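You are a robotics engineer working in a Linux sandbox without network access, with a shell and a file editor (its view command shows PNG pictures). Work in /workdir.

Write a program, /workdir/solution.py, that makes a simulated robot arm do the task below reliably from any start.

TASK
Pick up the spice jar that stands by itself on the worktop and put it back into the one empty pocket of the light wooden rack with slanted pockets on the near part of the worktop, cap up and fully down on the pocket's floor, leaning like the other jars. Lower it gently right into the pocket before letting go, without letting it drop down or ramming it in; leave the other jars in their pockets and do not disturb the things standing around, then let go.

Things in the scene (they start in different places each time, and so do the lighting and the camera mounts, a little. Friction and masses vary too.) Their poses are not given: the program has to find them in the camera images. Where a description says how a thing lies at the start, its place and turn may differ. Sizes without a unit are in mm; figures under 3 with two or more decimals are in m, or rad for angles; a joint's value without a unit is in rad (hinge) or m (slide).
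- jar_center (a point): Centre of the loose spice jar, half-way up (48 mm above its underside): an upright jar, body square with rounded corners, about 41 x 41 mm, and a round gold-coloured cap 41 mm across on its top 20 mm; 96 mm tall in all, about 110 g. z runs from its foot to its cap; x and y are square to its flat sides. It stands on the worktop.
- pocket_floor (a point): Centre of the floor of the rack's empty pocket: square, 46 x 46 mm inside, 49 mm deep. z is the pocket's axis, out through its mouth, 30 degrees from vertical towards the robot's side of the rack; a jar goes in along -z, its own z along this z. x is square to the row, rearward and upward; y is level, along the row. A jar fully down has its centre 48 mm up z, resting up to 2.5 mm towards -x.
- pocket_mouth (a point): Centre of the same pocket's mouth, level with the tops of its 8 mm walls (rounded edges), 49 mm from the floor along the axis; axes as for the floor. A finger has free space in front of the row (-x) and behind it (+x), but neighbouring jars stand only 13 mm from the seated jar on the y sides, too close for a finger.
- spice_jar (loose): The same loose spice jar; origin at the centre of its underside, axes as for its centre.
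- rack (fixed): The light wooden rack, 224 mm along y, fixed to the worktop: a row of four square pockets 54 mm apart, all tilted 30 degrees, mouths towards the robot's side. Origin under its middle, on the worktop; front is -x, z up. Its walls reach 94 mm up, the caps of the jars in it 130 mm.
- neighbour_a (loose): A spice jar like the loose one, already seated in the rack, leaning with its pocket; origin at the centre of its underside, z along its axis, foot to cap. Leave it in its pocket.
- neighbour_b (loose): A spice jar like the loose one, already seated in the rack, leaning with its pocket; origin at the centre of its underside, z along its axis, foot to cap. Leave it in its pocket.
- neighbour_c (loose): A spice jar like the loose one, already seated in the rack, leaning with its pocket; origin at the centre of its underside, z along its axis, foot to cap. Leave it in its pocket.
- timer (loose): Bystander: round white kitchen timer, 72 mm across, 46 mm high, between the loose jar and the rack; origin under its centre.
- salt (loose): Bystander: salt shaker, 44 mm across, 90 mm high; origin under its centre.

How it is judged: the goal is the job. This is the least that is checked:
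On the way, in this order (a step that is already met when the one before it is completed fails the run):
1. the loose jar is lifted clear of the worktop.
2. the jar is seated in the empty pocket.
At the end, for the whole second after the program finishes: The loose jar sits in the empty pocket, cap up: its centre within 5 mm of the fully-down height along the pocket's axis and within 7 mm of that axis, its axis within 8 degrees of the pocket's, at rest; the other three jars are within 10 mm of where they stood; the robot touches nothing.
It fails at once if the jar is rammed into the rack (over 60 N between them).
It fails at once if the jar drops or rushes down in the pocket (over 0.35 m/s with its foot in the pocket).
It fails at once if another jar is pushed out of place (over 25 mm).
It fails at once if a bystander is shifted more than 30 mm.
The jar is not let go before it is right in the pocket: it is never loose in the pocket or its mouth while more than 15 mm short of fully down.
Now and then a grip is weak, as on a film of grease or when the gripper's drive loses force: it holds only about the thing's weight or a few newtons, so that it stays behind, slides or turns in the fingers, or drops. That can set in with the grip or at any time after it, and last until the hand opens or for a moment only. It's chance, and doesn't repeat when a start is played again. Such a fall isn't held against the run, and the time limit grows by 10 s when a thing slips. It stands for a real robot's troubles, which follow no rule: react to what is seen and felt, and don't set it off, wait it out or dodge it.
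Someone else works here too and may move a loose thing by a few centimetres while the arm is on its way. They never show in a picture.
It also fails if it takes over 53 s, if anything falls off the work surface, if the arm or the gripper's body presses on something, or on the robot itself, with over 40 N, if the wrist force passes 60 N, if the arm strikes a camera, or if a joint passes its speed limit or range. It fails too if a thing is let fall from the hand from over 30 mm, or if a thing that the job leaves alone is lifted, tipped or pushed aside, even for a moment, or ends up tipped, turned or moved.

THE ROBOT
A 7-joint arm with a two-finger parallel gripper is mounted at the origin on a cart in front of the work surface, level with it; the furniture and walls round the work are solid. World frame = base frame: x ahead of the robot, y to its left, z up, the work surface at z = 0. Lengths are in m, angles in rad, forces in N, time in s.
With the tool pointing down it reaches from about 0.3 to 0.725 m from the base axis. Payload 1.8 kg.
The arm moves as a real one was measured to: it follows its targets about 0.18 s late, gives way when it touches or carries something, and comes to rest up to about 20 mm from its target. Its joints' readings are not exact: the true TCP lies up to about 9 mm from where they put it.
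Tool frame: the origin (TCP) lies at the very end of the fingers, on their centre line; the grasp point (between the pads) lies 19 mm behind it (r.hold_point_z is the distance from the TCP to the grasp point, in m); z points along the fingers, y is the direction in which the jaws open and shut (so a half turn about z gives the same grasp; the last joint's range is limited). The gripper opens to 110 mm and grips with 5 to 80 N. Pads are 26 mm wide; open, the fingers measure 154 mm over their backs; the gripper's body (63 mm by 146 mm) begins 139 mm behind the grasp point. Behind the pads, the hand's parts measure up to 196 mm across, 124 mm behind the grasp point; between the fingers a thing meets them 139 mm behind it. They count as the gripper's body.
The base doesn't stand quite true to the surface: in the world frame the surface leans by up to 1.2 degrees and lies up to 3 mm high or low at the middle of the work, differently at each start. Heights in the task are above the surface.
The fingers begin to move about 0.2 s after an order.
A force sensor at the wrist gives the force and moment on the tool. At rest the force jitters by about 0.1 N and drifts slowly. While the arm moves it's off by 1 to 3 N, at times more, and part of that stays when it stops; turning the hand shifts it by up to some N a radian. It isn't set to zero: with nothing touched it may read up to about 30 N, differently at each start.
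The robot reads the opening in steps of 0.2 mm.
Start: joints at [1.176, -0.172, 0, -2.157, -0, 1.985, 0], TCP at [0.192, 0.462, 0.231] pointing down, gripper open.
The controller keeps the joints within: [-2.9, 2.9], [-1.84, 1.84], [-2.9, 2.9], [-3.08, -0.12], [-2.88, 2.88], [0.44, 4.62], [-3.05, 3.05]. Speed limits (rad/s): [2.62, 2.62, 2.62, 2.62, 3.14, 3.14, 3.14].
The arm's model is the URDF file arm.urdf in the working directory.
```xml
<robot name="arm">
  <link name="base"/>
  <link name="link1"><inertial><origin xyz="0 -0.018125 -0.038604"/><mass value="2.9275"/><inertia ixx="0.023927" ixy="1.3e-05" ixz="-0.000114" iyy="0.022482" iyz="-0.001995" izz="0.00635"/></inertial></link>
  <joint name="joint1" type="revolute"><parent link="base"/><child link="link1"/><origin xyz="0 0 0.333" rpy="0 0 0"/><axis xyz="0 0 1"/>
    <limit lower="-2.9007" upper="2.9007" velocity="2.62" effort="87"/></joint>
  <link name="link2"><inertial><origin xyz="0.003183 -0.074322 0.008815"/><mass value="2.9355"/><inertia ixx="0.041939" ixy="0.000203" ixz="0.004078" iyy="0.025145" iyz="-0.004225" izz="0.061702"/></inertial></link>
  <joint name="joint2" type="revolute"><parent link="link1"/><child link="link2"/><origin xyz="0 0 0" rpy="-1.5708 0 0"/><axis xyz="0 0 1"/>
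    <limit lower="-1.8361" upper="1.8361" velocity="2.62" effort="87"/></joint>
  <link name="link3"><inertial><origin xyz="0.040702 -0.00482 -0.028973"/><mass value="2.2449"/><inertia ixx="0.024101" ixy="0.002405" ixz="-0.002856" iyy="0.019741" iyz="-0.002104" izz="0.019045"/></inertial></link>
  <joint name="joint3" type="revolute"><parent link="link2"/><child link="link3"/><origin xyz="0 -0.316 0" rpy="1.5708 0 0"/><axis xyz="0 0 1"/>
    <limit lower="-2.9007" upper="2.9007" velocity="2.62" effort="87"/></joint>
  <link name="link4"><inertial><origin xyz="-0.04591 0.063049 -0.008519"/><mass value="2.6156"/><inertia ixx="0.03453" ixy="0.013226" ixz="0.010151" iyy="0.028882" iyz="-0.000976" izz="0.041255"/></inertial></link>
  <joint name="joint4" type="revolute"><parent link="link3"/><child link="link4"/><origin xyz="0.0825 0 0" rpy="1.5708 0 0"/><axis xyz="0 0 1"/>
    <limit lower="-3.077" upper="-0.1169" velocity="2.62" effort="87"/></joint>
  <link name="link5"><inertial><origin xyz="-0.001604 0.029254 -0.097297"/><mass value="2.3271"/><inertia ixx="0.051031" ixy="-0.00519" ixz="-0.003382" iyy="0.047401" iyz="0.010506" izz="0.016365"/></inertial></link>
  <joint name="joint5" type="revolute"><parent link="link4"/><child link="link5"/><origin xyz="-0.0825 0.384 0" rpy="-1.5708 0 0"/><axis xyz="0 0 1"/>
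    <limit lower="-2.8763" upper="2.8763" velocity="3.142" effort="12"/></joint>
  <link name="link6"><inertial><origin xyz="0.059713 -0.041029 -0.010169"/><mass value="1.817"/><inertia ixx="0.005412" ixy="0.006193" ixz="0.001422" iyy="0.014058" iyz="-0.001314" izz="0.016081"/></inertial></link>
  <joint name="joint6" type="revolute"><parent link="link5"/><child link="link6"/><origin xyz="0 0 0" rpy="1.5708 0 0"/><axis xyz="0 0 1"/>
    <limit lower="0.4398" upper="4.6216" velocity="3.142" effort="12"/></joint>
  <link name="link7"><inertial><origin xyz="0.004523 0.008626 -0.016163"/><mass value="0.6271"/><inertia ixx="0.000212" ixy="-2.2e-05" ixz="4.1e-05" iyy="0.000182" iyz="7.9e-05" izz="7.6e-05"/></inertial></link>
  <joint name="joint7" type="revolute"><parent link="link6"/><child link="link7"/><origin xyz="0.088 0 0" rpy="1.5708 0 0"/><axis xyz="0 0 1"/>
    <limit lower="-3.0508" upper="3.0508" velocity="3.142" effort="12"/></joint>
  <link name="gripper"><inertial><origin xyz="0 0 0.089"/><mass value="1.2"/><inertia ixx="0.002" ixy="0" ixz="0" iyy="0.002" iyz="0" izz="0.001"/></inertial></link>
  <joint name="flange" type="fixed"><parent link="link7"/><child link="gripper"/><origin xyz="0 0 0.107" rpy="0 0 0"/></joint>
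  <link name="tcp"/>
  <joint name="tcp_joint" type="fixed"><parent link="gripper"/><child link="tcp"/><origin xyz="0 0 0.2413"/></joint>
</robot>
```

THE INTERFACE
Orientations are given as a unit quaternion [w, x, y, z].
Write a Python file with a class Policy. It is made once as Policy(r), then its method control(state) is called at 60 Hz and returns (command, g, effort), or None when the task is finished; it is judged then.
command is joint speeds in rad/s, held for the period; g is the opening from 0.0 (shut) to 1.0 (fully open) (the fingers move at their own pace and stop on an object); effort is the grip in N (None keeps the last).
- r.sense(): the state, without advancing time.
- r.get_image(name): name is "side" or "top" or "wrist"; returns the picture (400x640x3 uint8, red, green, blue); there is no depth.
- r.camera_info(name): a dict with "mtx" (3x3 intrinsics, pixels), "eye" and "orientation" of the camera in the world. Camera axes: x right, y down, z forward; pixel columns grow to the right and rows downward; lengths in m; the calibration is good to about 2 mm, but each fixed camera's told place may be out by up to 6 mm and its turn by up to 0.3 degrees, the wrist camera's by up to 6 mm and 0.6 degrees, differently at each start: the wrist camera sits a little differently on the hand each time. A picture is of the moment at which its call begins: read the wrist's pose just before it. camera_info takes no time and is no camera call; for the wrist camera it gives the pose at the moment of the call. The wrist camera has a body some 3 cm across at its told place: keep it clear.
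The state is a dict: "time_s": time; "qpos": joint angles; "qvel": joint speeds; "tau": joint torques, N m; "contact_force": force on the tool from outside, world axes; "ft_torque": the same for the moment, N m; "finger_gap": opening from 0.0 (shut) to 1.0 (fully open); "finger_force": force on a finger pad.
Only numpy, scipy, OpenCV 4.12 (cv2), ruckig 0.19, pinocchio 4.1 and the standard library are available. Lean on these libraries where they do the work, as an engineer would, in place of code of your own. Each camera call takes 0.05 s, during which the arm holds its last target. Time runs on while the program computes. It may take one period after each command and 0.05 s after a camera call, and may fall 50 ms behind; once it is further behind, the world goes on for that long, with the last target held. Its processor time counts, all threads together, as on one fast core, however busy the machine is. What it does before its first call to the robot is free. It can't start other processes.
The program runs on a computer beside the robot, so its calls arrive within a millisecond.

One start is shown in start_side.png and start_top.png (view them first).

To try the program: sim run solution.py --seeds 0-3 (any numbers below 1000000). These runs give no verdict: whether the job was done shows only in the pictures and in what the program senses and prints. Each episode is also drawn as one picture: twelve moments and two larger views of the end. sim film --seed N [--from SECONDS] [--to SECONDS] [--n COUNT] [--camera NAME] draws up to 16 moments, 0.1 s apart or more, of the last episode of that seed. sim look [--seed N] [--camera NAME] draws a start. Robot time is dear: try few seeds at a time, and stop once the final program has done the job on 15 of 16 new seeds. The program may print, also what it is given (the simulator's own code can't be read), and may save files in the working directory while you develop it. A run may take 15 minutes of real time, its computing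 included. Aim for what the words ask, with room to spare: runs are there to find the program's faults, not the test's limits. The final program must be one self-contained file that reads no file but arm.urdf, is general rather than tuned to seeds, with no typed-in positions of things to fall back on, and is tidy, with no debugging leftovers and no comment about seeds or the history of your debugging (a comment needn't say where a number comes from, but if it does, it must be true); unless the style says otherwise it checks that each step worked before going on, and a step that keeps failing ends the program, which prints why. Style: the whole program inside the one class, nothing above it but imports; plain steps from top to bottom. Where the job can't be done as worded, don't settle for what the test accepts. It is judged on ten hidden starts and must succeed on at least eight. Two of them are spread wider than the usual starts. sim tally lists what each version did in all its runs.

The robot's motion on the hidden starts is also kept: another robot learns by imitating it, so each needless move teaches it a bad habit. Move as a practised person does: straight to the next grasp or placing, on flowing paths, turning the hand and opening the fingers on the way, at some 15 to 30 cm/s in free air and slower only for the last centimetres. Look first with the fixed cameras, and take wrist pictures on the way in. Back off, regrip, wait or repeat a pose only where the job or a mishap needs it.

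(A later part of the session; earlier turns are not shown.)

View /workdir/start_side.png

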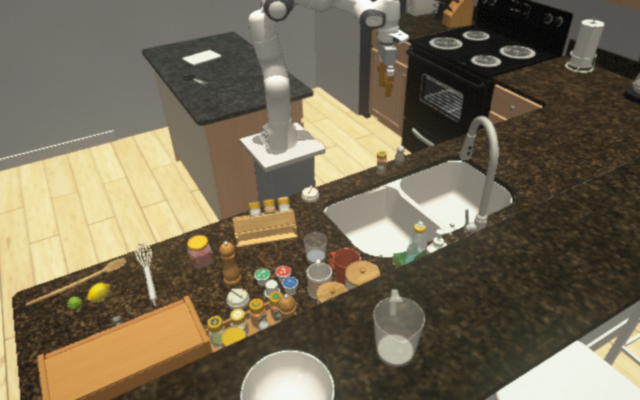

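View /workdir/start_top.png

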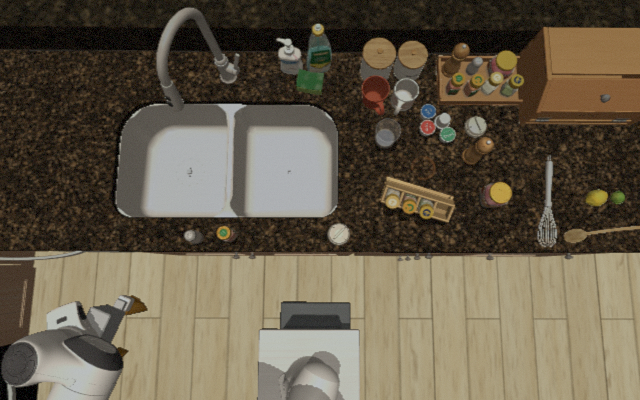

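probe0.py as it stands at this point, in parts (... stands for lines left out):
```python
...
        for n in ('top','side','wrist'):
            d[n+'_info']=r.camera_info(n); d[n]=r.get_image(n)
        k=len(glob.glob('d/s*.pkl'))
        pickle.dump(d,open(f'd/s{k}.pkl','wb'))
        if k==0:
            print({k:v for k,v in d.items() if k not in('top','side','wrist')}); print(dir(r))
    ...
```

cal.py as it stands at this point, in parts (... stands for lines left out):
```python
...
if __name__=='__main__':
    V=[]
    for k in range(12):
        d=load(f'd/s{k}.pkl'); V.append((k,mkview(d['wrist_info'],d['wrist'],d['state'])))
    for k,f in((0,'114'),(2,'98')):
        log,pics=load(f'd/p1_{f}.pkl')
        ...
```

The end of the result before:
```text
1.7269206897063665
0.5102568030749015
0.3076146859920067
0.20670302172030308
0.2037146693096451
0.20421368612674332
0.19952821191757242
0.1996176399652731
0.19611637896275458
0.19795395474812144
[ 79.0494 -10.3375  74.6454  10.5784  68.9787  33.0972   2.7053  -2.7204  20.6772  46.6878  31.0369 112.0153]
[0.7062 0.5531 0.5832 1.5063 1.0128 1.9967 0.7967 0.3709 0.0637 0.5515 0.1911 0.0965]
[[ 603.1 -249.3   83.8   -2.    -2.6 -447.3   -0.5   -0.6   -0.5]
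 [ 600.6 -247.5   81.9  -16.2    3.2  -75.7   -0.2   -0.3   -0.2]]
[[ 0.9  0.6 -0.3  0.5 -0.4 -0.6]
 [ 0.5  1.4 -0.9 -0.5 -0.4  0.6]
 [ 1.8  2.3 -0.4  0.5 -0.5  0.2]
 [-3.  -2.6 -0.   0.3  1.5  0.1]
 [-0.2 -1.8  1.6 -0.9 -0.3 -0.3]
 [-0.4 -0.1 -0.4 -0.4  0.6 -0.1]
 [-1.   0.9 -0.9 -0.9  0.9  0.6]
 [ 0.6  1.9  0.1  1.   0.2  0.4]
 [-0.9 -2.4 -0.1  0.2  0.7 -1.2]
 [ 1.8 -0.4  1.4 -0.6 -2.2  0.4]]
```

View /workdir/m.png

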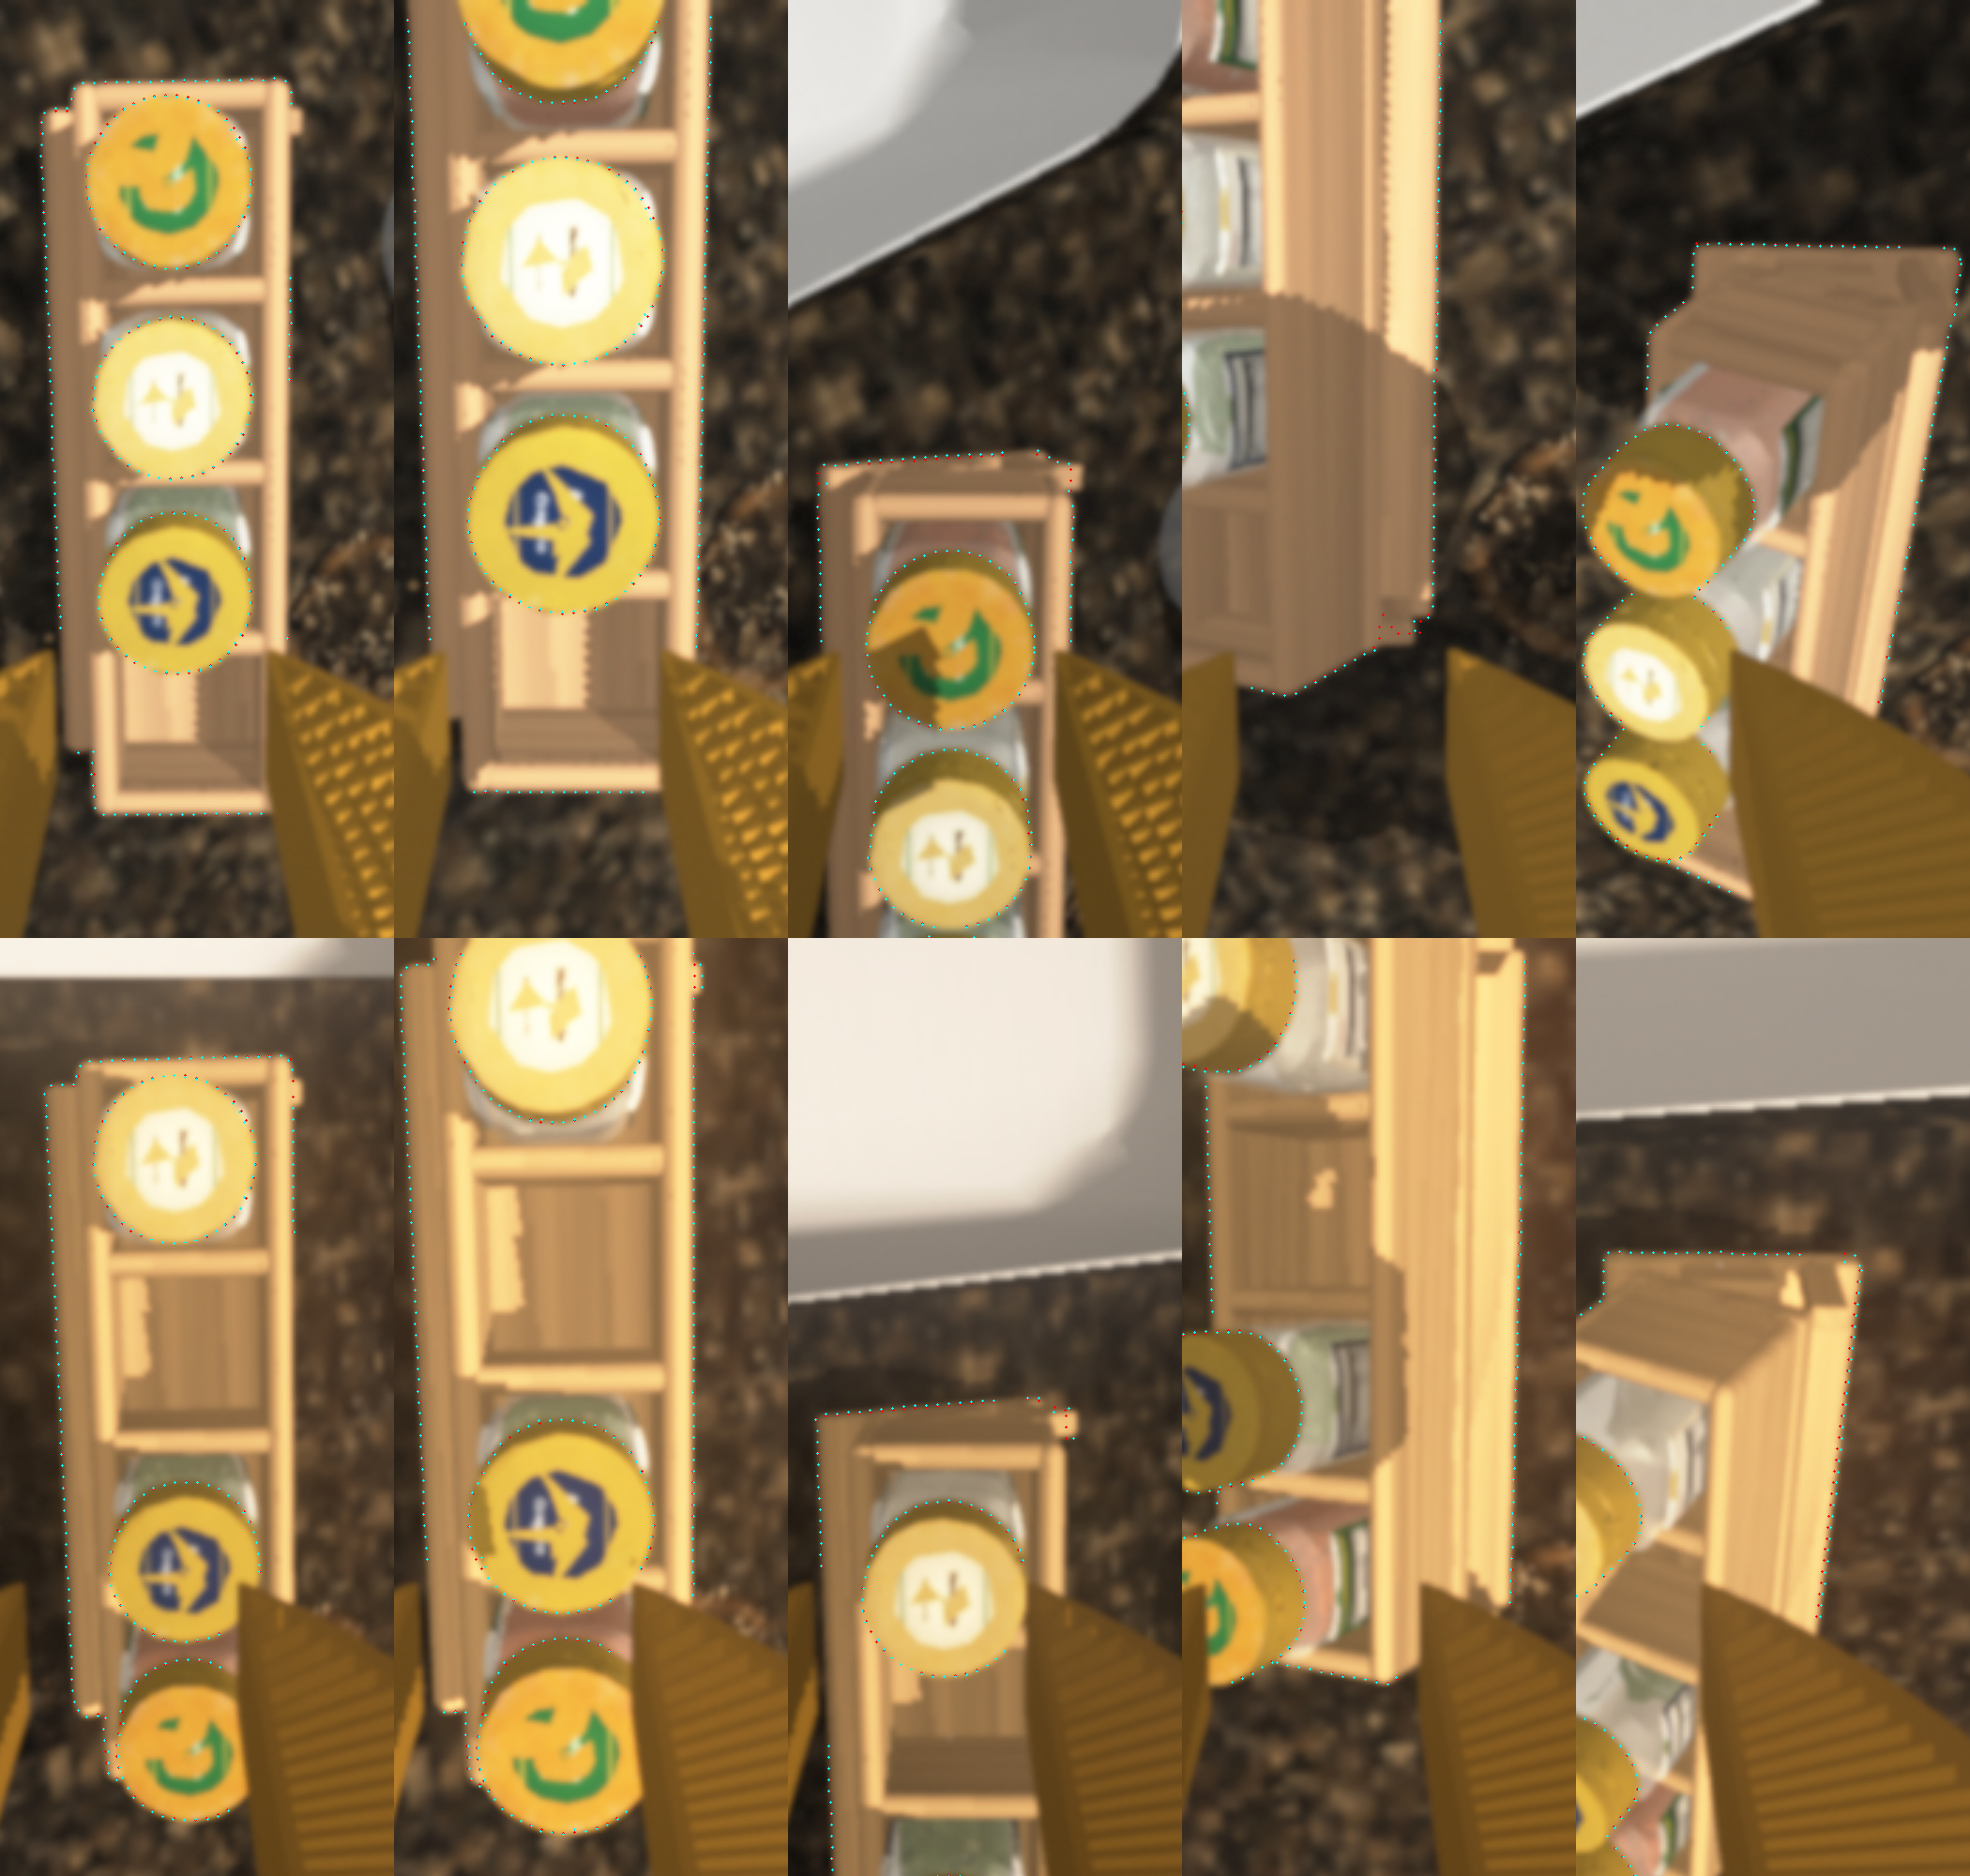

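```bash
cd /workdir; cat > solution.py <<'E'
import itertools
from collections import deque
from types import SimpleNamespace

import cv2
import numpy as np
import pinocchio as pin
import ruckig
from scipy.spatial.transform import Rotation


class Policy:
    """Puts the loose spice jar back into the rack's empty pocket.

    The job is the generator `job`; each `yield` is one control period. A pose is
    [x, y, z, yaw, pitch, roll]; for the hand, zero angles mean fingers down with the jaws
    along the world's x. Things are located by fitting their outlines to the pictures.
    """

    class Mishap(Exception):
        """A step did not work; the text says why."""

    DT = 1 / 60
    DOWN = np.array([[0., 1, 0], [1, 0, 0], [0, 0, -1]])
    FULL_GAP, PICK_GAP, RELEASE_GAP, EFFORT = 0.110, 0.070, 0.058, 40.0
    FAST, SLOW, CREEP = 0.27, 0.07, 0.03

    JAR_HEIGHT, JAR_WIDTH, STICKER_RADIUS = 0.096, 0.041, 0.0118
    GRIP_HEIGHT = 0.057     # fingertips above the jar's foot: they stay outside the pocket
    POCKET_DEPTH, POCKET_PITCH, MOUTH_HEIGHT, LEAN = 0.049, 0.054, 0.079, np.radians(30)
    HOVER, ENTRY = 0.088, 0.012     # the jar's foot above the mouth, along the pocket's axis

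    # Weights on red, green and blue that make a thing brighter than what is around it.
    WOOD, GOLD, GREEN, FINGER = (1, 0, -1), (-0.22, 1, -1), (-1, 1, 0), (0, 0, -1)

    # The arm's servo, as identified from its motion.
    DELAY, LAG = 0.10, 0.115
    JOINT_STIFFNESS = np.diag([40., 30, 50, 25, 35, 25, 10])
    FLANGE_STIFFNESS = np.diag([400., 400, 400, 15, 15, 15])
    FRICTION = np.array([0.65, 0.9, 0.93, 0.77, 0.88, 0.75, 0.34])
    LOWER = np.array([-2.9, -1.84, -2.9, -3.08, -2.88, 0.44, -3.05])
    UPPER = np.array([2.9, 1.84, 2.9, -0.12, 2.88, 4.62, 3.05])
    KP,KI,KF,KE,KV=0.6,3.0,0.9,4.0,0.02

    def __init__(self, r):
        self.r = r
        self.model = pin.buildModelFromUrdf("arm.urdf")
        self.data = self.model.createData()
        self.tcp = self.model.getFrameId("tcp")
        self.flange = self.model.getFrameId("gripper")
        self.make_shapes()
        self.mount = (np.eye(3), np.zeros(3))
        self.opening = self.FULL_GAP
        self.yielding = False
        self.forces = deque(maxlen=20)
        self.steps = self.job()

        self.state = r.sense()
        self.q_ref = self.state["qpos"].copy()
        self.q_sent = self.q_ref.copy()
        self.q_trim = np.zeros(7)
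        self.now = self.state["time_s"]
        self.history = deque([(self.now, self.q_ref)], maxlen=20)
        self.goal = self.hand_pose(*self.kinematics(self.q_ref))
        self.strokes = []

    def control(self, state):
        self.state, self.now = state, state["time_s"]
        self.forces.append(state["contact_force"])
        try:
            next(self.steps)
        except StopIteration:
            return None
        return self.servo(), self.opening / self.FULL_GAP, self.EFFORT

    # ------------------------------------------------------------------ the job

    def job(self):
        self.calibrate_wrist_camera()
        top = self.picture("top")
        self.find_rack(top)
        cap = self.find_jar(top)
        yield from self.reach_for(cap)
        yield from self.grip()
        yield from self.carry()
        yield from self.insert()
        yield from self.let_go()

    def reach_for(self, cap):
        """Go to the standing jar and down around it, following it with the wrist camera."""
        self.opening = self.PICK_GAP
        self.held = None
        reach = self.JAR_HEIGHT - self.GRIP_HEIGHT
        yaw, seen, looked, descending = 0.0, 0, -1.0, False
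        self.go(np.r_[cap + (0, 0, 0.07), yaw, 0, 0], self.FAST)
        while True:
            here = self.reference()[0]
            clearance = here[2] - cap[2]
            if clearance < -0.005:
                break
            if self.now > looked + 0.22 and np.linalg.norm(here[:2] - cap[:2]) < 0.16:
                found = self.sight_jar(self.picture("wrist"), cap)
                looked = self.now
                if found:
                    cap, seen = found[0], seen + 1
                    yaw += (found[1] - yaw + np.pi / 4) % (np.pi / 2) - np.pi / 4
                    height = -reach if descending else 0.07
                    self.go(np.r_[cap + (0, 0, height), yaw, 0, 0], self.FAST)
            left = self.goal - self.reference(0.35)[0]
            if not descending and seen and np.linalg.norm(left[:2]) < 0.004 and abs(left[3]) < 0.15:
                descending = True
                self.go(np.r_[cap - (0, 0, reach), yaw, 0, 0], 0.15)
            yield
        self.cap = cap
        yield from self.finish(-0.1)

    def grip(self):
        self.opening = 0.0
        yield from self.wait(0.3)
        start = self.now
        while self.state["finger_force"] < 0.5 * self.EFFORT and self.now < start + 0.6:
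            yield
        self.held = np.array([0, 0, self.GRIP_HEIGHT - self.JAR_HEIGHT, 0])

    def carry(self):
        start = self.goal[2]
        self.go(self.goal + (0, 0, 0.10, 0, 0, 0), self.FAST)
        while self.reference()[0][2] < start + 0.025:
            yield
        self.go(self.pose_in_pocket(self.HOVER), self.FAST)
        looked, descending = -1.0, False
        while True:
            if self.now > looked + 0.3:
                view = self.picture("wrist")
                looked = self.now
                self.sight_held_jar(view)
                if np.linalg.norm(self.foot_in_pocket()[:2]) < 0.12:
                    self.sight_rack(view)
                    self.go(self.pose_in_pocket(self.ENTRY if descending else self.HOVER), self.SLOW)
            left = self.goal - self.reference(0.2)[0]
            if not descending and np.linalg.norm(left[:3]) < 0.006:
                descending = True
                self.go(self.pose_in_pocket(self.ENTRY), 0.10)
            if descending and self.foot_in_pocket()[2] < self.ENTRY + 0.006:
                return
            yield

    def insert(self):
        yield from self.finish(0.3)
        view = self.picture("wrist")
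        self.sight_held_jar(view)
        self.sight_rack(view)
        zero = np.mean(self.forces, axis=0)
        self.go(self.pose_in_pocket(-self.POCKET_DEPTH - 0.01), 0.04)
        while self.strokes:
            self.yielding = self.foot_in_pocket()[2] < 0
            force = (np.mean(list(self.forces)[-4:], axis=0) - zero) @ self.pocket()[1]
            self.force=force
            if force[2] > 5:
                break
            yield
        self.go(self.hand_pose(*self.kinematics(self.state["qpos"])), self.SLOW, replace=True)
        yield from self.wait(0.1)
        view = self.picture("wrist")
        self.sight_held_jar(view)
        self.sight_rack(view)

    def let_go(self):
        self.opening = self.RELEASE_GAP
        yield from self.wait(0.4)
        self.yielding = False
        self.go(self.goal + np.r_[0.08 * self.pocket()[1][:, 2], 0, 0, 0], 0.2)
        yield from self.finish(0.1)
        self.picture("wrist")

    # ------------------------------------------------------------------ where things are

    def pocket(self):
        """Centre and axes of the empty pocket's mouth."""
        axes = self.rotation(self.rack[3:]) @ self.lean
        return self.rack[:3] + axes[:, 1] * (self.empty - 1.5) * self.POCKET_PITCH, axes

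    def jar_in_hand(self, held):
        """Foot and axes of the jar in the tool frame, from its cap's place and its swing."""
        axes = self.DOWN @ self.rotation((0, 0, held[3]))
        return held[:3] - self.JAR_HEIGHT * axes[:, 2], axes

    def foot_in_pocket(self):
        place, turn = self.kinematics(self.state["qpos"])
        mouth, axes = self.pocket()
        return (place + turn @ self.jar_in_hand(self.held)[0] - mouth) @ axes

    def pose_in_pocket(self, height):
        """The hand's pose with the jar on the pocket's axis, its foot so far above the mouth."""
        mouth, axes = self.pocket()
        foot, jar_axes = self.jar_in_hand(self.held)
        turn = axes @ jar_axes.T
        return self.hand_pose(mouth + height * axes[:, 2] - turn @ foot, turn)

    # ------------------------------------------------------------------ seeing

    def calibrate_wrist_camera(self):
        """Find how the camera sits on the hand from the outline of the fingers."""
        view = self.picture("wrist")
        eye = (view.eye - view.hand) @ view.hand_axes
        fingers = self.fingers(view.gap)

        def parts(x):
            moved = (fingers - eye) @ pin.exp3(x[3:]).T + eye + x[:3]
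            return [(f, self.FINGER) for f in moved @ view.hand_axes.T + view.hand]

        roots = self.box((-0.02, 0.02), (-0.1, 0.1), (-0.075, -0.12)) @ view.hand_axes.T + view.hand
        x, _, matched = self.fit(view, parts, np.zeros(6), np.diag([0.003] * 3 + [0.004] * 3) ** 2,
                                 (20, 10, 5, 3), [roots])
        if matched > 30:
            back = pin.exp3(x[3:]).T
            self.mount = (back, -back @ x[:3])

    def find_rack(self, top):
        """Find the rack and its empty pocket in the top picture."""
        step = 0.004
        xs, ys = np.arange(0.25, 0.85, step), np.arange(-0.75, 0.75, step)
        plane = np.stack(np.meshgrid(xs, ys, [self.MOUTH_HEIGHT], indexing="ij"), -1)[:, :, 0]
        red, green, blue = np.moveaxis(self.sample(top, plane), -1, 0)
        light = cv2.blur(red, (3, 3)) > 85
        wood = (light & (red > green) & (red - blue > 0.15 * red)).astype(np.float32)
        u, v = np.meshgrid(*[np.arange(-40, 41) * step] * 2, indexing="ij")
        best = (0.0, None)
        for yaw in np.radians(np.arange(-60, 61, 5)):
            across = abs(u * np.cos(yaw) + v * np.sin(yaw) - 0.02) - 0.046
            along = abs(v * np.cos(yaw) - u * np.sin(yaw)) - 0.112
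            outside = np.maximum(across, along)
            body, ring = outside < 0, (outside > 0.004) & (outside < 0.028)
            score = cv2.filter2D(wood, -1, body / body.sum() - ring / ring.sum())
            score[np.hypot(plane[..., 0], plane[..., 1]) > 0.78] = 0
            i = np.unravel_index(score.argmax(), score.shape)
            if score[i] > best[0]:
                best = (score[i], np.r_[plane[i], yaw, 0, 0])
        if best[0] < 0.45:
            raise self.Mishap("the rack is not to be seen")
        self.score=best[0]

        self.rack, self.empty = best[1], None
        spread = np.diag([0.02, 0.02, 1e-4, 0.1, 1e-4, 1e-4]) ** 2
        self.rack = self.fit(top, self.rack_parts, self.rack, spread, (4, 3, 2))[0]
        unlike_wood = []
        for k in range(4):
            cap = self.placed(self.rack, self.in_pocket(self.disc(0.018, 0.047), k))
            colours = self.sample(top, cap[None])[0]
            unlike_wood.append(np.mean(abs(colours @ self.GOLD) / colours[:, 0]))
        self.unlike=unlike_wood
        self.empty = int(np.argmin(unlike_wood))
        self.rack = self.fit(top, self.rack_parts, self.rack, spread, (2, 2))[0]
        self.rack_spread = np.diag([0.008, 0.008, 0.006, 0.015, 0.012, 0.012]) ** 2
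        self.rack_seen = 0

    def find_jar(self, top):
        """Top of the standing jar's cap: a green sticker on gold, away from the rack."""
        for cap in self.stickers(top, self.JAR_HEIGHT):
            across, along, _ = (cap - self.rack[:3]) @ self.rotation(self.rack[3:])
            if np.hypot(*cap[:2]) < 0.76 and (abs(across) > 0.06 or abs(along) > 0.125):
                return cap
        return None

    def stickers(self, view, height):
        """Places at this height of round green stickers ringed with gold, the best first."""
        red, green, blue = cv2.split(view.rgb)
        mask = (green > 1.15 * red + 4) & (green > blue + 5)
        found = []
        for contour in cv2.findContours(mask.astype(np.uint8), cv2.RETR_EXTERNAL, cv2.CHAIN_APPROX_SIMPLE)[0]:
            centre, radius = cv2.minEnclosingCircle(contour)
            if radius < 2:
                continue
            cap = self.unproject(view, centre, height)
            size = (radius + 0.5) * ((cap - view.eye) @ view.axes[:, 2]) / view.focal / self.STICKER_RADIUS
            if 0.65 < size < 1.45:
                ring = self.sample(view, cap + self.disc(0.0165 * size, 0)[None])[0]
                inner = self.sample(view, cap + self.disc(0.008 * size, 0)[None])[0]
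                score = np.mean(ring @ self.GOLD > 0.08 * ring[:, 0]) * np.mean(inner @ self.GREEN > 0)
                if score > 0.45:
                    found.append((score, cap))
        return [cap for _, cap in sorted(found, key=lambda f: -f[0])]

    def sight_jar(self, view, expected):
        """Top of the standing jar's cap and the yaw of its sides, or None if it is not in view."""
        near = [c for c in self.stickers(view, expected[2]) if np.linalg.norm(c - expected) < 0.09]
        if not near:
            return None
        cap, _, matched = self.fit(
            view, lambda x: [(self.cap_shape + x, self.GOLD), (self.disc(self.STICKER_RADIUS, 0) + x, self.GREEN)],
            near[0], np.diag([0.01, 0.01, 0.004]) ** 2, (5, 3), self.hand_shapes(view))
        if matched < 25:
            return None
        return cap, self.print_direction(view, cap, np.eye(3))

    def print_direction(self, view, cap, axes):
        """The sticker's two lines of print run along the jar's sides: their angle in `axes`."""
        u, v = np.meshgrid(*[np.linspace(-0.0095, 0.0095, 25)] * 2)
        patch = self.sample(view, cap + np.stack([u, v], -1) @ axes[:, :2].T)
        window = np.clip((0.0095 - np.hypot(u, v)) / 0.002, 0, 1)
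        pale = patch[..., 2] / (patch[..., 1] + 1)
        pale = (pale - np.average(pale, weights=window)) * window
        angles = np.radians(np.arange(0, 180, 1.5))
        across = np.outer(np.cos(angles), u) + np.outer(np.sin(angles), v)
        return angles[abs(np.exp(2j * np.pi * across / 0.007) @ pale.ravel()).argmax()]

    def sight_held_jar(self, view):
        def parts(x):
            axes = view.hand_axes @ self.jar_in_hand(x)[1]
            cap = view.hand + view.hand_axes @ x[:3]
            return [(self.cap_shape @ axes.T + cap, self.GOLD),
                    (self.disc(self.STICKER_RADIUS, 0) @ axes.T + cap, self.GREEN)]
        self.held, _, matched = self.fit(view, parts, self.held, np.diag([0.005, 0.002, 0.005, 1e-4]) ** 2, (8, 3))

    def sight_rack(self, view):
        """Improve the rack's pose with a wrist picture; the newest picture counts most."""
        drift = np.diag([0.0015] * 3 + [0.002] * 3) ** 2
        reaches = (6, 3) if self.rack_seen else (16, 9, 5, 3)
        rack, spread, matched = self.fit(view, self.rack_parts, self.rack, self.rack_spread + drift,
                                         reaches, self.hand_shapes(view))
        self.matched=matched
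        if matched > 40:
            self.rack, self.rack_spread = rack, spread
            self.rack_seen += 1

    def picture(self, name):
        state, info = self.r.sense(), self.r.camera_info(name)
        view = SimpleNamespace(rgb=self.r.get_image(name).astype(np.float32), mtx=info["mtx"],
                               focal=info["mtx"][0, 0], eye=info["eye"],
                               axes=Rotation.from_quat(np.roll(info["orientation"], -1)).as_matrix(),
                               gap=state["finger_gap"] * self.FULL_GAP)
        view.hand, view.hand_axes = self.kinematics(state["qpos"])
        if name == "wrist":
            view.axes = view.hand_axes @ self.mount[0] @ view.hand_axes.T @ view.axes
            view.eye = view.eye + view.hand_axes @ self.mount[1]
        self.state = self.r.sense()
        self.now = self.state["time_s"]
        return view

    def project(self, view, points):
        pixels = (points - view.eye) @ (view.axes @ view.mtx.T)
        return pixels[..., :2] / pixels[..., 2:]

    def unproject(self, view, pixel, height):
        ray = view.axes @ np.linalg.solve(view.mtx, np.r_[pixel, 1])
        return view.eye + ray * (height - view.eye[2]) / ray[2]

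    def sample(self, view, points):
        """Colours at a two-dimensional array of world points."""
        return cv2.remap(view.rgb, self.project(view, points).astype(np.float32), None, cv2.INTER_LINEAR)

    def fit(self, view, parts, prior, spread, reaches, in_front=()):
        """Fit parts(x), a list of (convex body, colour), to the picture's edges.

        Returns x, its covariance and the number of edge points that agree with it.
        """
        hidden = np.zeros(view.rgb.shape[:2], np.uint8)
        for body in in_front:
            hull = cv2.convexHull(self.project(view, body).round().astype(np.int32))
            cv2.fillConvexPoly(hidden, hull, 1)
            cv2.polylines(hidden, [hull], True, 1, 7)

        def corners(x):
            return self.project(view, np.vstack([body for body, _ in parts(x)]))

        x, information = prior.copy(), np.linalg.inv(spread)
        for reach in reaches:
            edges = self.match_edges(view, parts(x), reach, hidden)
            if len(edges) < 6:
                return prior, spread, 0
            first, second = edges[:, :2].astype(int).T
            share, normal, found = edges[:, 2:3], edges[:, 3:5], edges[:, 5:7]

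            def misses(x):
                pixels = corners(x)
                return np.sum((pixels[first] * (1 - share) + pixels[second] * share - found) * normal, 1)

            miss = misses(x)
            slope = np.stack([misses(x + 1e-5 * e) - miss for e in np.eye(len(x))], 1) / 1e-5
            left = miss
            for _ in range(5):
                weight = 0.25 / (1 + (left / max(0.7, 1.5 * np.median(abs(left)))) ** 2)
                certainty = slope.T @ (weight[:, None] * slope) + information
                step = -np.linalg.solve(certainty, slope.T @ (weight * miss) + information @ (x - prior))
                left = miss + slope @ step
            x = x + step
        self.dbg=(view,edges,left)
        return x, np.linalg.inv(certainty), int(np.sum(abs(left) < 1))

    def match_edges(self, view, parts, reach, hidden):
        """Search across the parts' outlines for edges, up to `reach` pixels to either side.

        A row of the result: two corner numbers, the share between them, normal, edge pixel.
        """
        pixels = [self.project(view, body) for body, _ in parts]
        hulls = [cv2.convexHull(p.astype(np.float32), returnPoints=False)[:, 0] for p in pixels]
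        starts = np.cumsum([0] + [len(p) for p in pixels])
        size = np.array(hidden.shape[::-1])
        offsets = np.arange(-reach - 1.5, reach + 1.6, 0.5)
        rows = [np.zeros((0, 7))]
        for k, (_, colour) in enumerate(parts):
            if colour is None:
                continue
            covered = hidden.copy()
            for j, (_, other) in enumerate(parts):
                if j != k and (colour == self.WOOD or other == colour):
                    cv2.fillConvexPoly(covered, pixels[j][hulls[j]].round().astype(np.int32), 1)
            first, second = hulls[k], np.roll(hulls[k], -1)
            sides = pixels[k][second] - pixels[k][first]
            lengths = np.linalg.norm(sides, axis=1)
            ends = np.cumsum(lengths)
            along = np.arange(1, min(ends[-1], 4000), 4.0)
            side = np.searchsorted(ends, along)
            share = 1 - (ends[side] - along) / lengths[side]
            point = pixels[k][first[side]] + share[:, None] * sides[side]
            normal = sides[side, ::-1] * (1, -1) / lengths[side, None]
            free = np.all((point > reach + 2) & (point < size - reach - 3), axis=1)
            for out in (0, 2.5):
                column, row = np.clip((point + out * normal).round().astype(int), 0, size - 1).T
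                free &= covered[row, column] == 0
            if not free.any():
                continue
            side, share, point, normal = side[free], share[free], point[free], normal[free]
            across = (point[:, None] + offsets[:, None] * normal[:, None]).astype(np.float32)
            profile = cv2.remap(view.rgb, across, None, cv2.INTER_LINEAR) @ np.float32(colour)
            fall = profile[:, :-4] - profile[:, 4:]
            peak = fall[:, 1:-1].argmax(1) + 1
            before, at, after = (fall[np.arange(len(peak)), peak + i] for i in (-1, 0, 1))
            offset = offsets[peak + 2] + 0.25 * (after - before) / np.maximum(2 * at - before - after, 1e-3)
            row = np.c_[first[side] + starts[k], second[side] + starts[k], share, normal,
                        point + offset[:, None] * normal]
            rows.append(row[(at > 6) & (at >= before) & (at >= after)])
        return np.vstack(rows)

    # ------------------------------------------------------------------ shapes

    def make_shapes(self):
        """Convex bodies. The rack's origin is the middle of its row of mouths, the jar's its top."""
        self.lean = self.rotation((0, -self.LEAN, 0))
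        self.cap_shape = np.vstack([self.disc(0.0206, 0), self.disc(0.0206, -0.02)])
        self.body_shape = self.box((-0.0205, 0.0205), (-0.0205, 0.0205), (-self.JAR_HEIGHT, -0.022), 0.004)
        base = -self.MOUTH_HEIGHT
        self.rack_wood = [self.box((-0.031, 0.031), (-0.112, 0.112), (-0.057, 0), 0.003) @ self.lean.T,
                          self.box((-0.0103, 0.0746), (-0.112, 0.112), (base, base + 0.0105), 0.001),
                          self.box((0.059, 0.069), (-0.112, 0.112), (base, base + 0.033), 0.001)]
        top = (0, 0, self.JAR_HEIGHT - self.POCKET_DEPTH)
        self.rack_jars = [[(self.in_pocket(self.cap_shape + top, k), self.GOLD),
                           (self.in_pocket(np.maximum(self.body_shape + top, (-1, -1, 0)), k), None)]
                          for k in range(4)]

    def in_pocket(self, points, k):
        """From the mouth of pocket k, where a resting jar stands, to the rack's frame."""
        return (points + (-0.0025, (k - 1.5) * self.POCKET_PITCH, 0)) @ self.lean.T

    def rack_parts(self, pose):
        parts = [(body, self.WOOD) for body in self.rack_wood]
        for k, jar in enumerate(self.rack_jars):
            if k != self.empty:
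                parts += [(body, None if self.empty is None else colour) for body, colour in jar]
        turn = self.rotation(pose[3:]).T
        return [(body @ turn + pose[:3], colour) for body, colour in parts]

    def fingers(self, gap):
        profile = [(0, 0), (0.011, -0.02), (0.0208, -0.04), (0.035, -0.08), (0.045, -0.13), (0, -0.13)]
        return np.array([[(x, side * (gap / 2 + y), z) for y, z in profile for x in (-0.013, 0.013)]
                         for side in (-1, 1)])

    def hand_shapes(self, view):
        """The fingers, and the jar if it is between them, in the world."""
        bodies = list(self.fingers(view.gap))
        if self.held is not None:
            axes = self.jar_in_hand(self.held)[1]
            bodies.append(np.vstack([self.cap_shape, self.body_shape]) @ axes.T + self.held[:3])
        return [body @ view.hand_axes.T + view.hand for body in bodies]

    def box(self, x, y, z, rounding=0.0):
        signs = np.array(list(itertools.product((-1, 1), repeat=3)))
        inner = np.mean([x, y, z], axis=1) + signs * (np.ptp([x, y, z], axis=1) / 2 - rounding)
        bulges = np.vstack([np.eye(3), (1 - np.eye(3)) * np.sqrt(0.5)])
        return np.vstack([inner + rounding * signs * bulge for bulge in bulges])

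    def disc(self, radius, z):
        angles = np.arange(32) * np.pi / 16
        return np.c_[radius * np.cos(angles), radius * np.sin(angles), np.full(32, z)]

    def placed(self, pose, points):
        return points @ self.rotation(pose[3:]).T + pose[:3]

    def rotation(self, angles):
        yaw, pitch, roll = angles
        return pin.rpy.rpyToMatrix(float(roll), float(pitch), float(yaw))

    # ------------------------------------------------------------------ moving

    def go(self, goal, speed, replace=False):
        """Make `goal` the hand's goal. The stroke to it blends with those still under way,
        or takes over from them if `replace` is set."""
        move = ruckig.InputParameter(6)
        if replace:
            pose, move.current_velocity, move.current_acceleration = self.reference()
            self.strokes = []
        else:
            pose = self.goal
        way = pose - goal
        if not replace and abs(way).max() < 1e-5:
            return
        share = np.maximum(abs(way[:3]) / max(np.linalg.norm(way[:3]), 1e-9), 0.5)
        move.current_position = way
        move.target_position = [0.0] * 6
        move.max_velocity = np.r_[speed * share, [1.2] * 3]
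        move.max_acceleration = np.r_[0.9 * share, [3.5] * 3]
        move.max_jerk = np.r_[5 * share, [20] * 3]
        move.synchronization = ruckig.Synchronization.Phase
        stroke = ruckig.Trajectory(6)
        ruckig.Ruckig(6).calculate(move, stroke)
        self.strokes.append((self.now, stroke))
        self.goal = np.array(goal, float)

    def reference(self, ahead=0.0):
        """Pose, speed and acceleration that the strokes ask for."""
        total = np.zeros((3, 6))
        total[0] = self.goal
        for start, stroke in self.strokes:
            total += stroke.at_time(min(self.now + ahead - start, stroke.duration))
        return total

    def wait(self, seconds):
        until = self.now + seconds
        while self.now < until:
            yield

    def finish(self, extra=0.0):
        """Wait for the arm to complete its strokes, and `extra` seconds more or less."""
        end = max([start + stroke.duration for start, stroke in self.strokes], default=self.now)
        yield from self.wait(end + self.DELAY + extra - self.now)

    def servo(self):
        """Joint speeds that take the arm along the strokes, allowing for its lag and friction."""
        self.strokes = [(start, s) for start, s in self.strokes if self.now < start + s.duration]
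        pose = self.reference()[0]
        q_before = self.q_ref
        self.q_ref = self.solve_joints(q_before, pose)
        speed = (self.solve_joints(self.q_ref, self.reference(0.04)[0]) - self.q_ref) / 0.04
        self.history.append((self.now, self.q_ref))
        times, path = map(np.array, zip(*self.history))
        error = np.array([np.interp(self.now - self.DELAY, times, q) for q in path.T]) - self.state["qpos"]
        self.error=error
        if not self.yielding:
            self.q_trim = np.clip(self.q_trim + self.KI * self.DT * np.clip(error, -0.008, 0.008), -0.04, 0.04)
        jacobian = self.jacobian(self.q_ref, self.flange)
        stiffness = self.JOINT_STIFFNESS + jacobian.T @ self.FLANGE_STIFFNESS @ jacobian
        friction = self.KF * self.FRICTION * np.tanh((speed + self.KE * error) / self.KV)
        wanted = self.q_ref + self.LAG * speed + np.linalg.solve(stiffness, friction) + self.KP * error + self.q_trim
        wanted = np.clip(wanted, self.LOWER + 0.02, self.UPPER - 0.02)
        command = np.clip(speed + 0.5 * ((wanted - self.q_sent) / self.DT - speed), -2.0, 2.0)
        self.q_sent = self.q_sent + command * self.DT
        return command

    def solve_joints(self, q, pose):
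        """The joints nearest to q that put the hand at this pose."""
        turn = self.rotation(pose[3:]) @ self.DOWN
        for _ in range(2):
            place, axes = self.kinematics(q)
            jacobian = self.jacobian(q, self.tcp)
            miss = np.r_[pose[:3] - place, pin.log3(turn @ axes.T)]
            q = q + jacobian.T @ np.linalg.solve(jacobian @ jacobian.T + np.diag([1e-5] * 3 + [2e-3] * 3), miss)
        return np.clip(q, self.LOWER + 0.06, self.UPPER - 0.06)

    def kinematics(self, q):
        pin.framesForwardKinematics(self.model, self.data, q)
        frame = self.data.oMf[self.tcp]
        return frame.translation.copy(), frame.rotation.copy()

    def jacobian(self, q, frame):
        return pin.computeFrameJacobian(self.model, self.data, q, frame, pin.LOCAL_WORLD_ALIGNED)

    def hand_pose(self, place, axes):
        return np.r_[place, pin.rpy.matrixToRpy(axes @ self.DOWN)[::-1]]
E
cat > off.py <<'E'
from u import *
import solution, time
class R:
    def __init__(s,d): s.d=d; s.st=d['state']
    def sense(s): return s.st
    def camera_info(s,n): return s.d[n+'_info']
    def get_image(s,n): return s.d[n]
def draw(p,z=3):
    v,e,left=p.dbg; im=cv2.resize(v.rgb,None,fx=z,fy=z).astype('u1')
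    for r,l in zip(e,left): cv2.circle(im,tuple(((r[5:7]+.5)*z-.5).round().astype(int).tolist()),1,(0,255,255) if abs(l)<1 else (255,0,0),-1)
    return im
if __name__=='__main__':
    o=[]
    for k in range(12):
        p=solution.Policy(R(load(f'd/s{k}.pkl'))); t=time.process_time(); p.calibrate_wrist_camera(); t1=time.process_time()
        top=p.picture('top'); p.find_rack(top); t2=time.process_time(); c=p.find_jar(top)
        print(k,(p.mount[1]*1e3).round(1),p.rack[:4],p.empty,np.round(p.unlike,2),round(p.score,2),c,np.round([t1-t,t2-t1,time.process_time()-t2],3))
        o.append(draw(p)[450:780,1000:1500])
    save('m.png',grid(o,4))
    for f,k in(('114',0),('98',2)):
        r=R(load(f'd/s{k}.pkl')); p=solution.Policy(r); p.calibrate_wrist_camera(); p.held=None; top=p.picture('top'); p.find_rack(top); c=p.find_jar(top)
        for n,st,i,im in load(f'd/p1_{f}.pkl')[1][3:7]:
            r.st=st; r.d={'wrist':im,'wrist_info':i}; v=p.picture('wrist'); t=time.process_time(); a=p.sight_jar(v,c); print(a[0],np.degrees(a[1]),time.process_time()-t, np.median(p.dbg[2][p.dbg[1][:,0]>=64]))
E
python3 off.py
cat > tune.py <<'E'
from plant import *
import solution,sys
class R:
    def __init__(s,P): s.P=P
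    def sense(s): return dict(time_s=s.P.t,qpos=s.P.q.copy(),contact_force=np.zeros(3))
def run(par,seed,rack):
    P=Plant(seed); r=R(P); p=solution.Policy(r)
    for k,v in par.items(): setattr(p,k,v)
    E={}; tag=['']; last=[0]
    def w(T,name):
        tag[0]=name; e=p.now+T
        while p.now<e:
            if p.now>last[0]+.3 and name not in('ins','grasp'):
                for _ in range(3): P.step(np.zeros(7))
                p.state=r.sense(); p.now=last[0]=P.t
            yield
    def left(): return max(a+b.duration for a,b in p.strokes)-p.now
    def job():
        p.go(np.array([.45,.1,.166,.3,0,0]),.27); yield from w(left()-.35,'fast')
        p.go(np.array([.45,.1,.057,.3,0,0]),.15); yield from w(left()-.3,'down'); yield from w(.9,'grasp')
        p.go(np.array([.45,.1,.157,.3,0,0]),.27); yield from w(.3,'fast')
        p.rack=np.array([rack[0],rack[1],.079,np.radians(rack[2]),0,0]); p.empty=1.5; p.held=np.array([0,0,-.039,0])
        p.go(p.pose_in_pocket(.088),.27); yield from w(left()-.3,'fast')
        p.go(p.pose_in_pocket(.012),.1); yield from w(left()-.2,'desc')
        p.go(p.pose_in_pocket(-.049),.04); yield from w(left(),'ins')
    p.steps=job(); vm=0
    while True:
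        c=p.control(r.sense())
        if c is None: break
        a,A=fk(P.q); ref=p.rotation; b,B=fk(P.q+p.error)
        e=(a+A[:,2]*.057-b-B[:,2]*.057)@A
        if tag[0]=='ins': e=p.foot_in_pocket()
        E.setdefault(tag[0],[]).append(np.linalg.norm(e[:2])); P.step(c[0]); vm=max(vm,abs(P.v).max())
    return [max(E[k])*1e3 for k in('fast','down','grasp','desc','ins')]+[np.mean(E['ins'])*1e3,vm]
from multiprocessing import Pool
racks=[(.48,-.3,-30),(.6,-.35,0),(.63,-.17,-25),(.45,-.45,-14)]
def ev(par): return np.array([run(par,i,k) for i,k in enumerate(racks)])
if __name__=='__main__':
    pars=eval(sys.argv[1])
    with Pool(4) as pl:
        for par,o in zip(pars,pl.map(ev,pars)): print(par,o.mean(0).round(2),o.max(0).round(2))
E
OMP_NUM_THREADS=1 python3 tune.py "[{},{'KP':0.2},{'KP':1.},{'KI':1.5},{'KI':5},{'KF':.6},{'KE':0},{'KE':2},{'KE':8},{'KV':.05},{'KV':.01},{'LAG':.09},{'LAG':.14},{'DELAY':.08},{'DELAY':.12}]"
```

View /workdir/m.png

```text
0 [ 3.9 -0.8  2.4] [ 0.602  -0.244   0.079  -0.4522] 0 [0.02 0.24 0.1  0.18] 0.91 [0.4474 0.1141 0.096 ] [0.012 0.186 0.008]
1 [0.7 0.6 3.6] [ 0.5274 -0.3748  0.079  -0.2195] 1 [0.1  0.05 0.22 0.17] 0.86 [0.4397 0.0729 0.096 ] [0.009 0.159 0.004]
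2 [3.2 4.1 1.9] [ 0.5902 -0.233   0.079  -0.0657] 2 [0.18 0.24 0.05 0.13] 0.93 [0.4615 0.0982 0.096 ] [0.006 0.193 0.005]
3 [ 4.7 -0.5  0.7] [ 0.5211 -0.2224  0.079  -0.4138] 0 [0.02 0.18 0.24 0.11] 0.91 [0.4963 0.1631 0.096 ] [0.009 0.152 0.004]
4 [-3.3 -0.7 -0.4] [ 0.482  -0.3523  0.079  -0.3453] 3 [0.22 0.12 0.19 0.04] 0.88 [0.4896 0.0393 0.096 ] [0.006 0.147 0.004]
5 [-0.5  0.2 -2.1] [ 0.5422 -0.2124  0.079  -0.4182] 2 [0.1  0.18 0.02 0.24] 0.83 [ 0.445  -0.0238  0.096 ] [0.006 0.143 0.004]
6 [ 1.7 -1.5  3.1] [ 0.6027 -0.2794  0.079  -0.2994] 0 [0.03 0.16 0.09 0.21] 0.9 [0.453  0.0935 0.096 ] [0.006 0.149 0.004]
7 [1.4 1.6 2.7] [ 0.488  -0.3732  0.079  -0.3545] 1 [0.19 0.06 0.25 0.12] 0.87 [0.4377 0.0978 0.096 ] [0.006 0.151 0.005]
8 [2.3 2.2 2.5] [ 0.532  -0.2911  0.079  -0.1397] 1 [0.13 0.03 0.22 0.18] 0.83 [0.4422 0.1535 0.096 ] [0.006 0.156 0.005]
9 [ 0.6 -1.9  2.5] [ 0.4517 -0.3809  0.079  -0.1448] 0 [0.04 0.11 0.18 0.23] 0.81 [0.5033 0.2007 0.096 ] [0.009 0.197 0.005]
10 [ 3.7  4.1 -0.7] [ 0.5454 -0.3247  0.079  -0.3943] 1 [0.1  0.02 0.21 0.15] 0.91 [0.4603 0.2401 0.096 ] [0.006 0.165 0.004]
11 [ 5.2 -1.6 -0.3] [ 0.4987 -0.3379  0.079  -0.4397] 2 [0.23 0.11 0.01 0.18] 0.91 [0.4601 0.2077 0.096 ] [0.006 0.164 0.005]
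[0.4494 0.1082 0.0981] 129.0 0.008596291000000367 -0.7733304517746714
[0.4491 0.1092 0.0992] 129.0 0.024342572999999756 -1.0333353915335826
[0.4489 0.1098 0.0997] 130.5 0.031148921999999857 -1.0932188212261722
[0.4493 0.1082 0.0977] 129.0 0.030334820999999845 -0.7094075479422897
[0.474  0.0861 0.0955] 54.0 0.008876125000000457 -0.7293533066341462
[0.4732 0.0872 0.096 ] 54.0 0.02249886800000045 -1.0542067965796778
[0.4727 0.0879 0.0962] 54.0 0.019332175000000618 -1.314941615260734
[0.474  0.0862 0.0958] 54.0 0.0193645560000002 -0.7339571877887485
{} [11.25  9.41  5.21  9.31  6.2   2.4   1.05] [12.23  9.92  5.63 11.78  7.31  2.91  1.05]
{'KP': 0.2} [12.3   8.64  6.35  8.82  4.67  1.51  1.01] [12.78  9.27  6.85 10.59  8.02  2.45  1.01]
{'KP': 1.0} [17.05 16.04 14.45 20.53 16.7   8.99  1.09] [19.7  16.24 15.13 29.48 21.22 11.22  1.09]
{'KI': 1.5} [11.15  8.48  4.01  8.58  4.41  1.78  1.04] [11.92  8.7   4.29 11.18  5.32  2.13  1.04]
{'KI': 5} [11.93 10.47  8.17 10.96  9.43  5.1   1.06] [13.74 11.68  8.48 15.04 11.64  6.29  1.06]
{'KF': 0.6} [12.51  9.54  5.39  9.65  4.83  2.27  1.05] [13.09 10.64  6.05 13.12  5.74  2.73  1.06]
{'KE': 0} [11.81  9.22  5.21  9.07  5.21  2.28  1.05] [13.14  9.69  5.51 11.56  6.23  2.71  1.05]
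{'KE': 2} [11.59  9.32  5.16  9.1   5.63  2.28  1.05] [12.86  9.82  5.57 11.97  7.19  2.92  1.05]
{'KE': 8} [11.16  9.59  5.31  9.79  6.15  2.54  1.05] [11.88  9.91  5.7  11.89  7.18  2.81  1.05]
{'KV': 0.05} [11.66  9.63  5.33  9.2   6.01  2.33  1.04] [12.47 10.38  5.72 12.52  7.11  2.8   1.05]
{'KV': 0.01} [11.33  9.45  5.23  9.34  6.14  2.42  1.05] [12.18  9.96  5.65 11.36  7.07  2.81  1.05]
{'LAG': 0.09} [14.78 10.93  5.43 10.52  6.79  2.57  1.04] [15.51 12.55  5.59 14.62  7.69  2.7   1.05]
{'LAG': 0.14} [12.64 12.05  5.59 12.27  5.33  2.27  1.06] [12.87 12.48  5.63 15.91  7.19  3.22  1.06]
{'DELAY': 0.08} [15.09 11.68  5.43 11.74  7.99  2.82  1.07] [15.8  13.29  5.75 15.84  9.41  3.22  1.08]
{'DELAY': 0.12} [10.66  9.74  6.15 10.47  4.37  1.94  1.02] [10.86 10.13  6.29 14.27  5.39  2.73  1.02]
```

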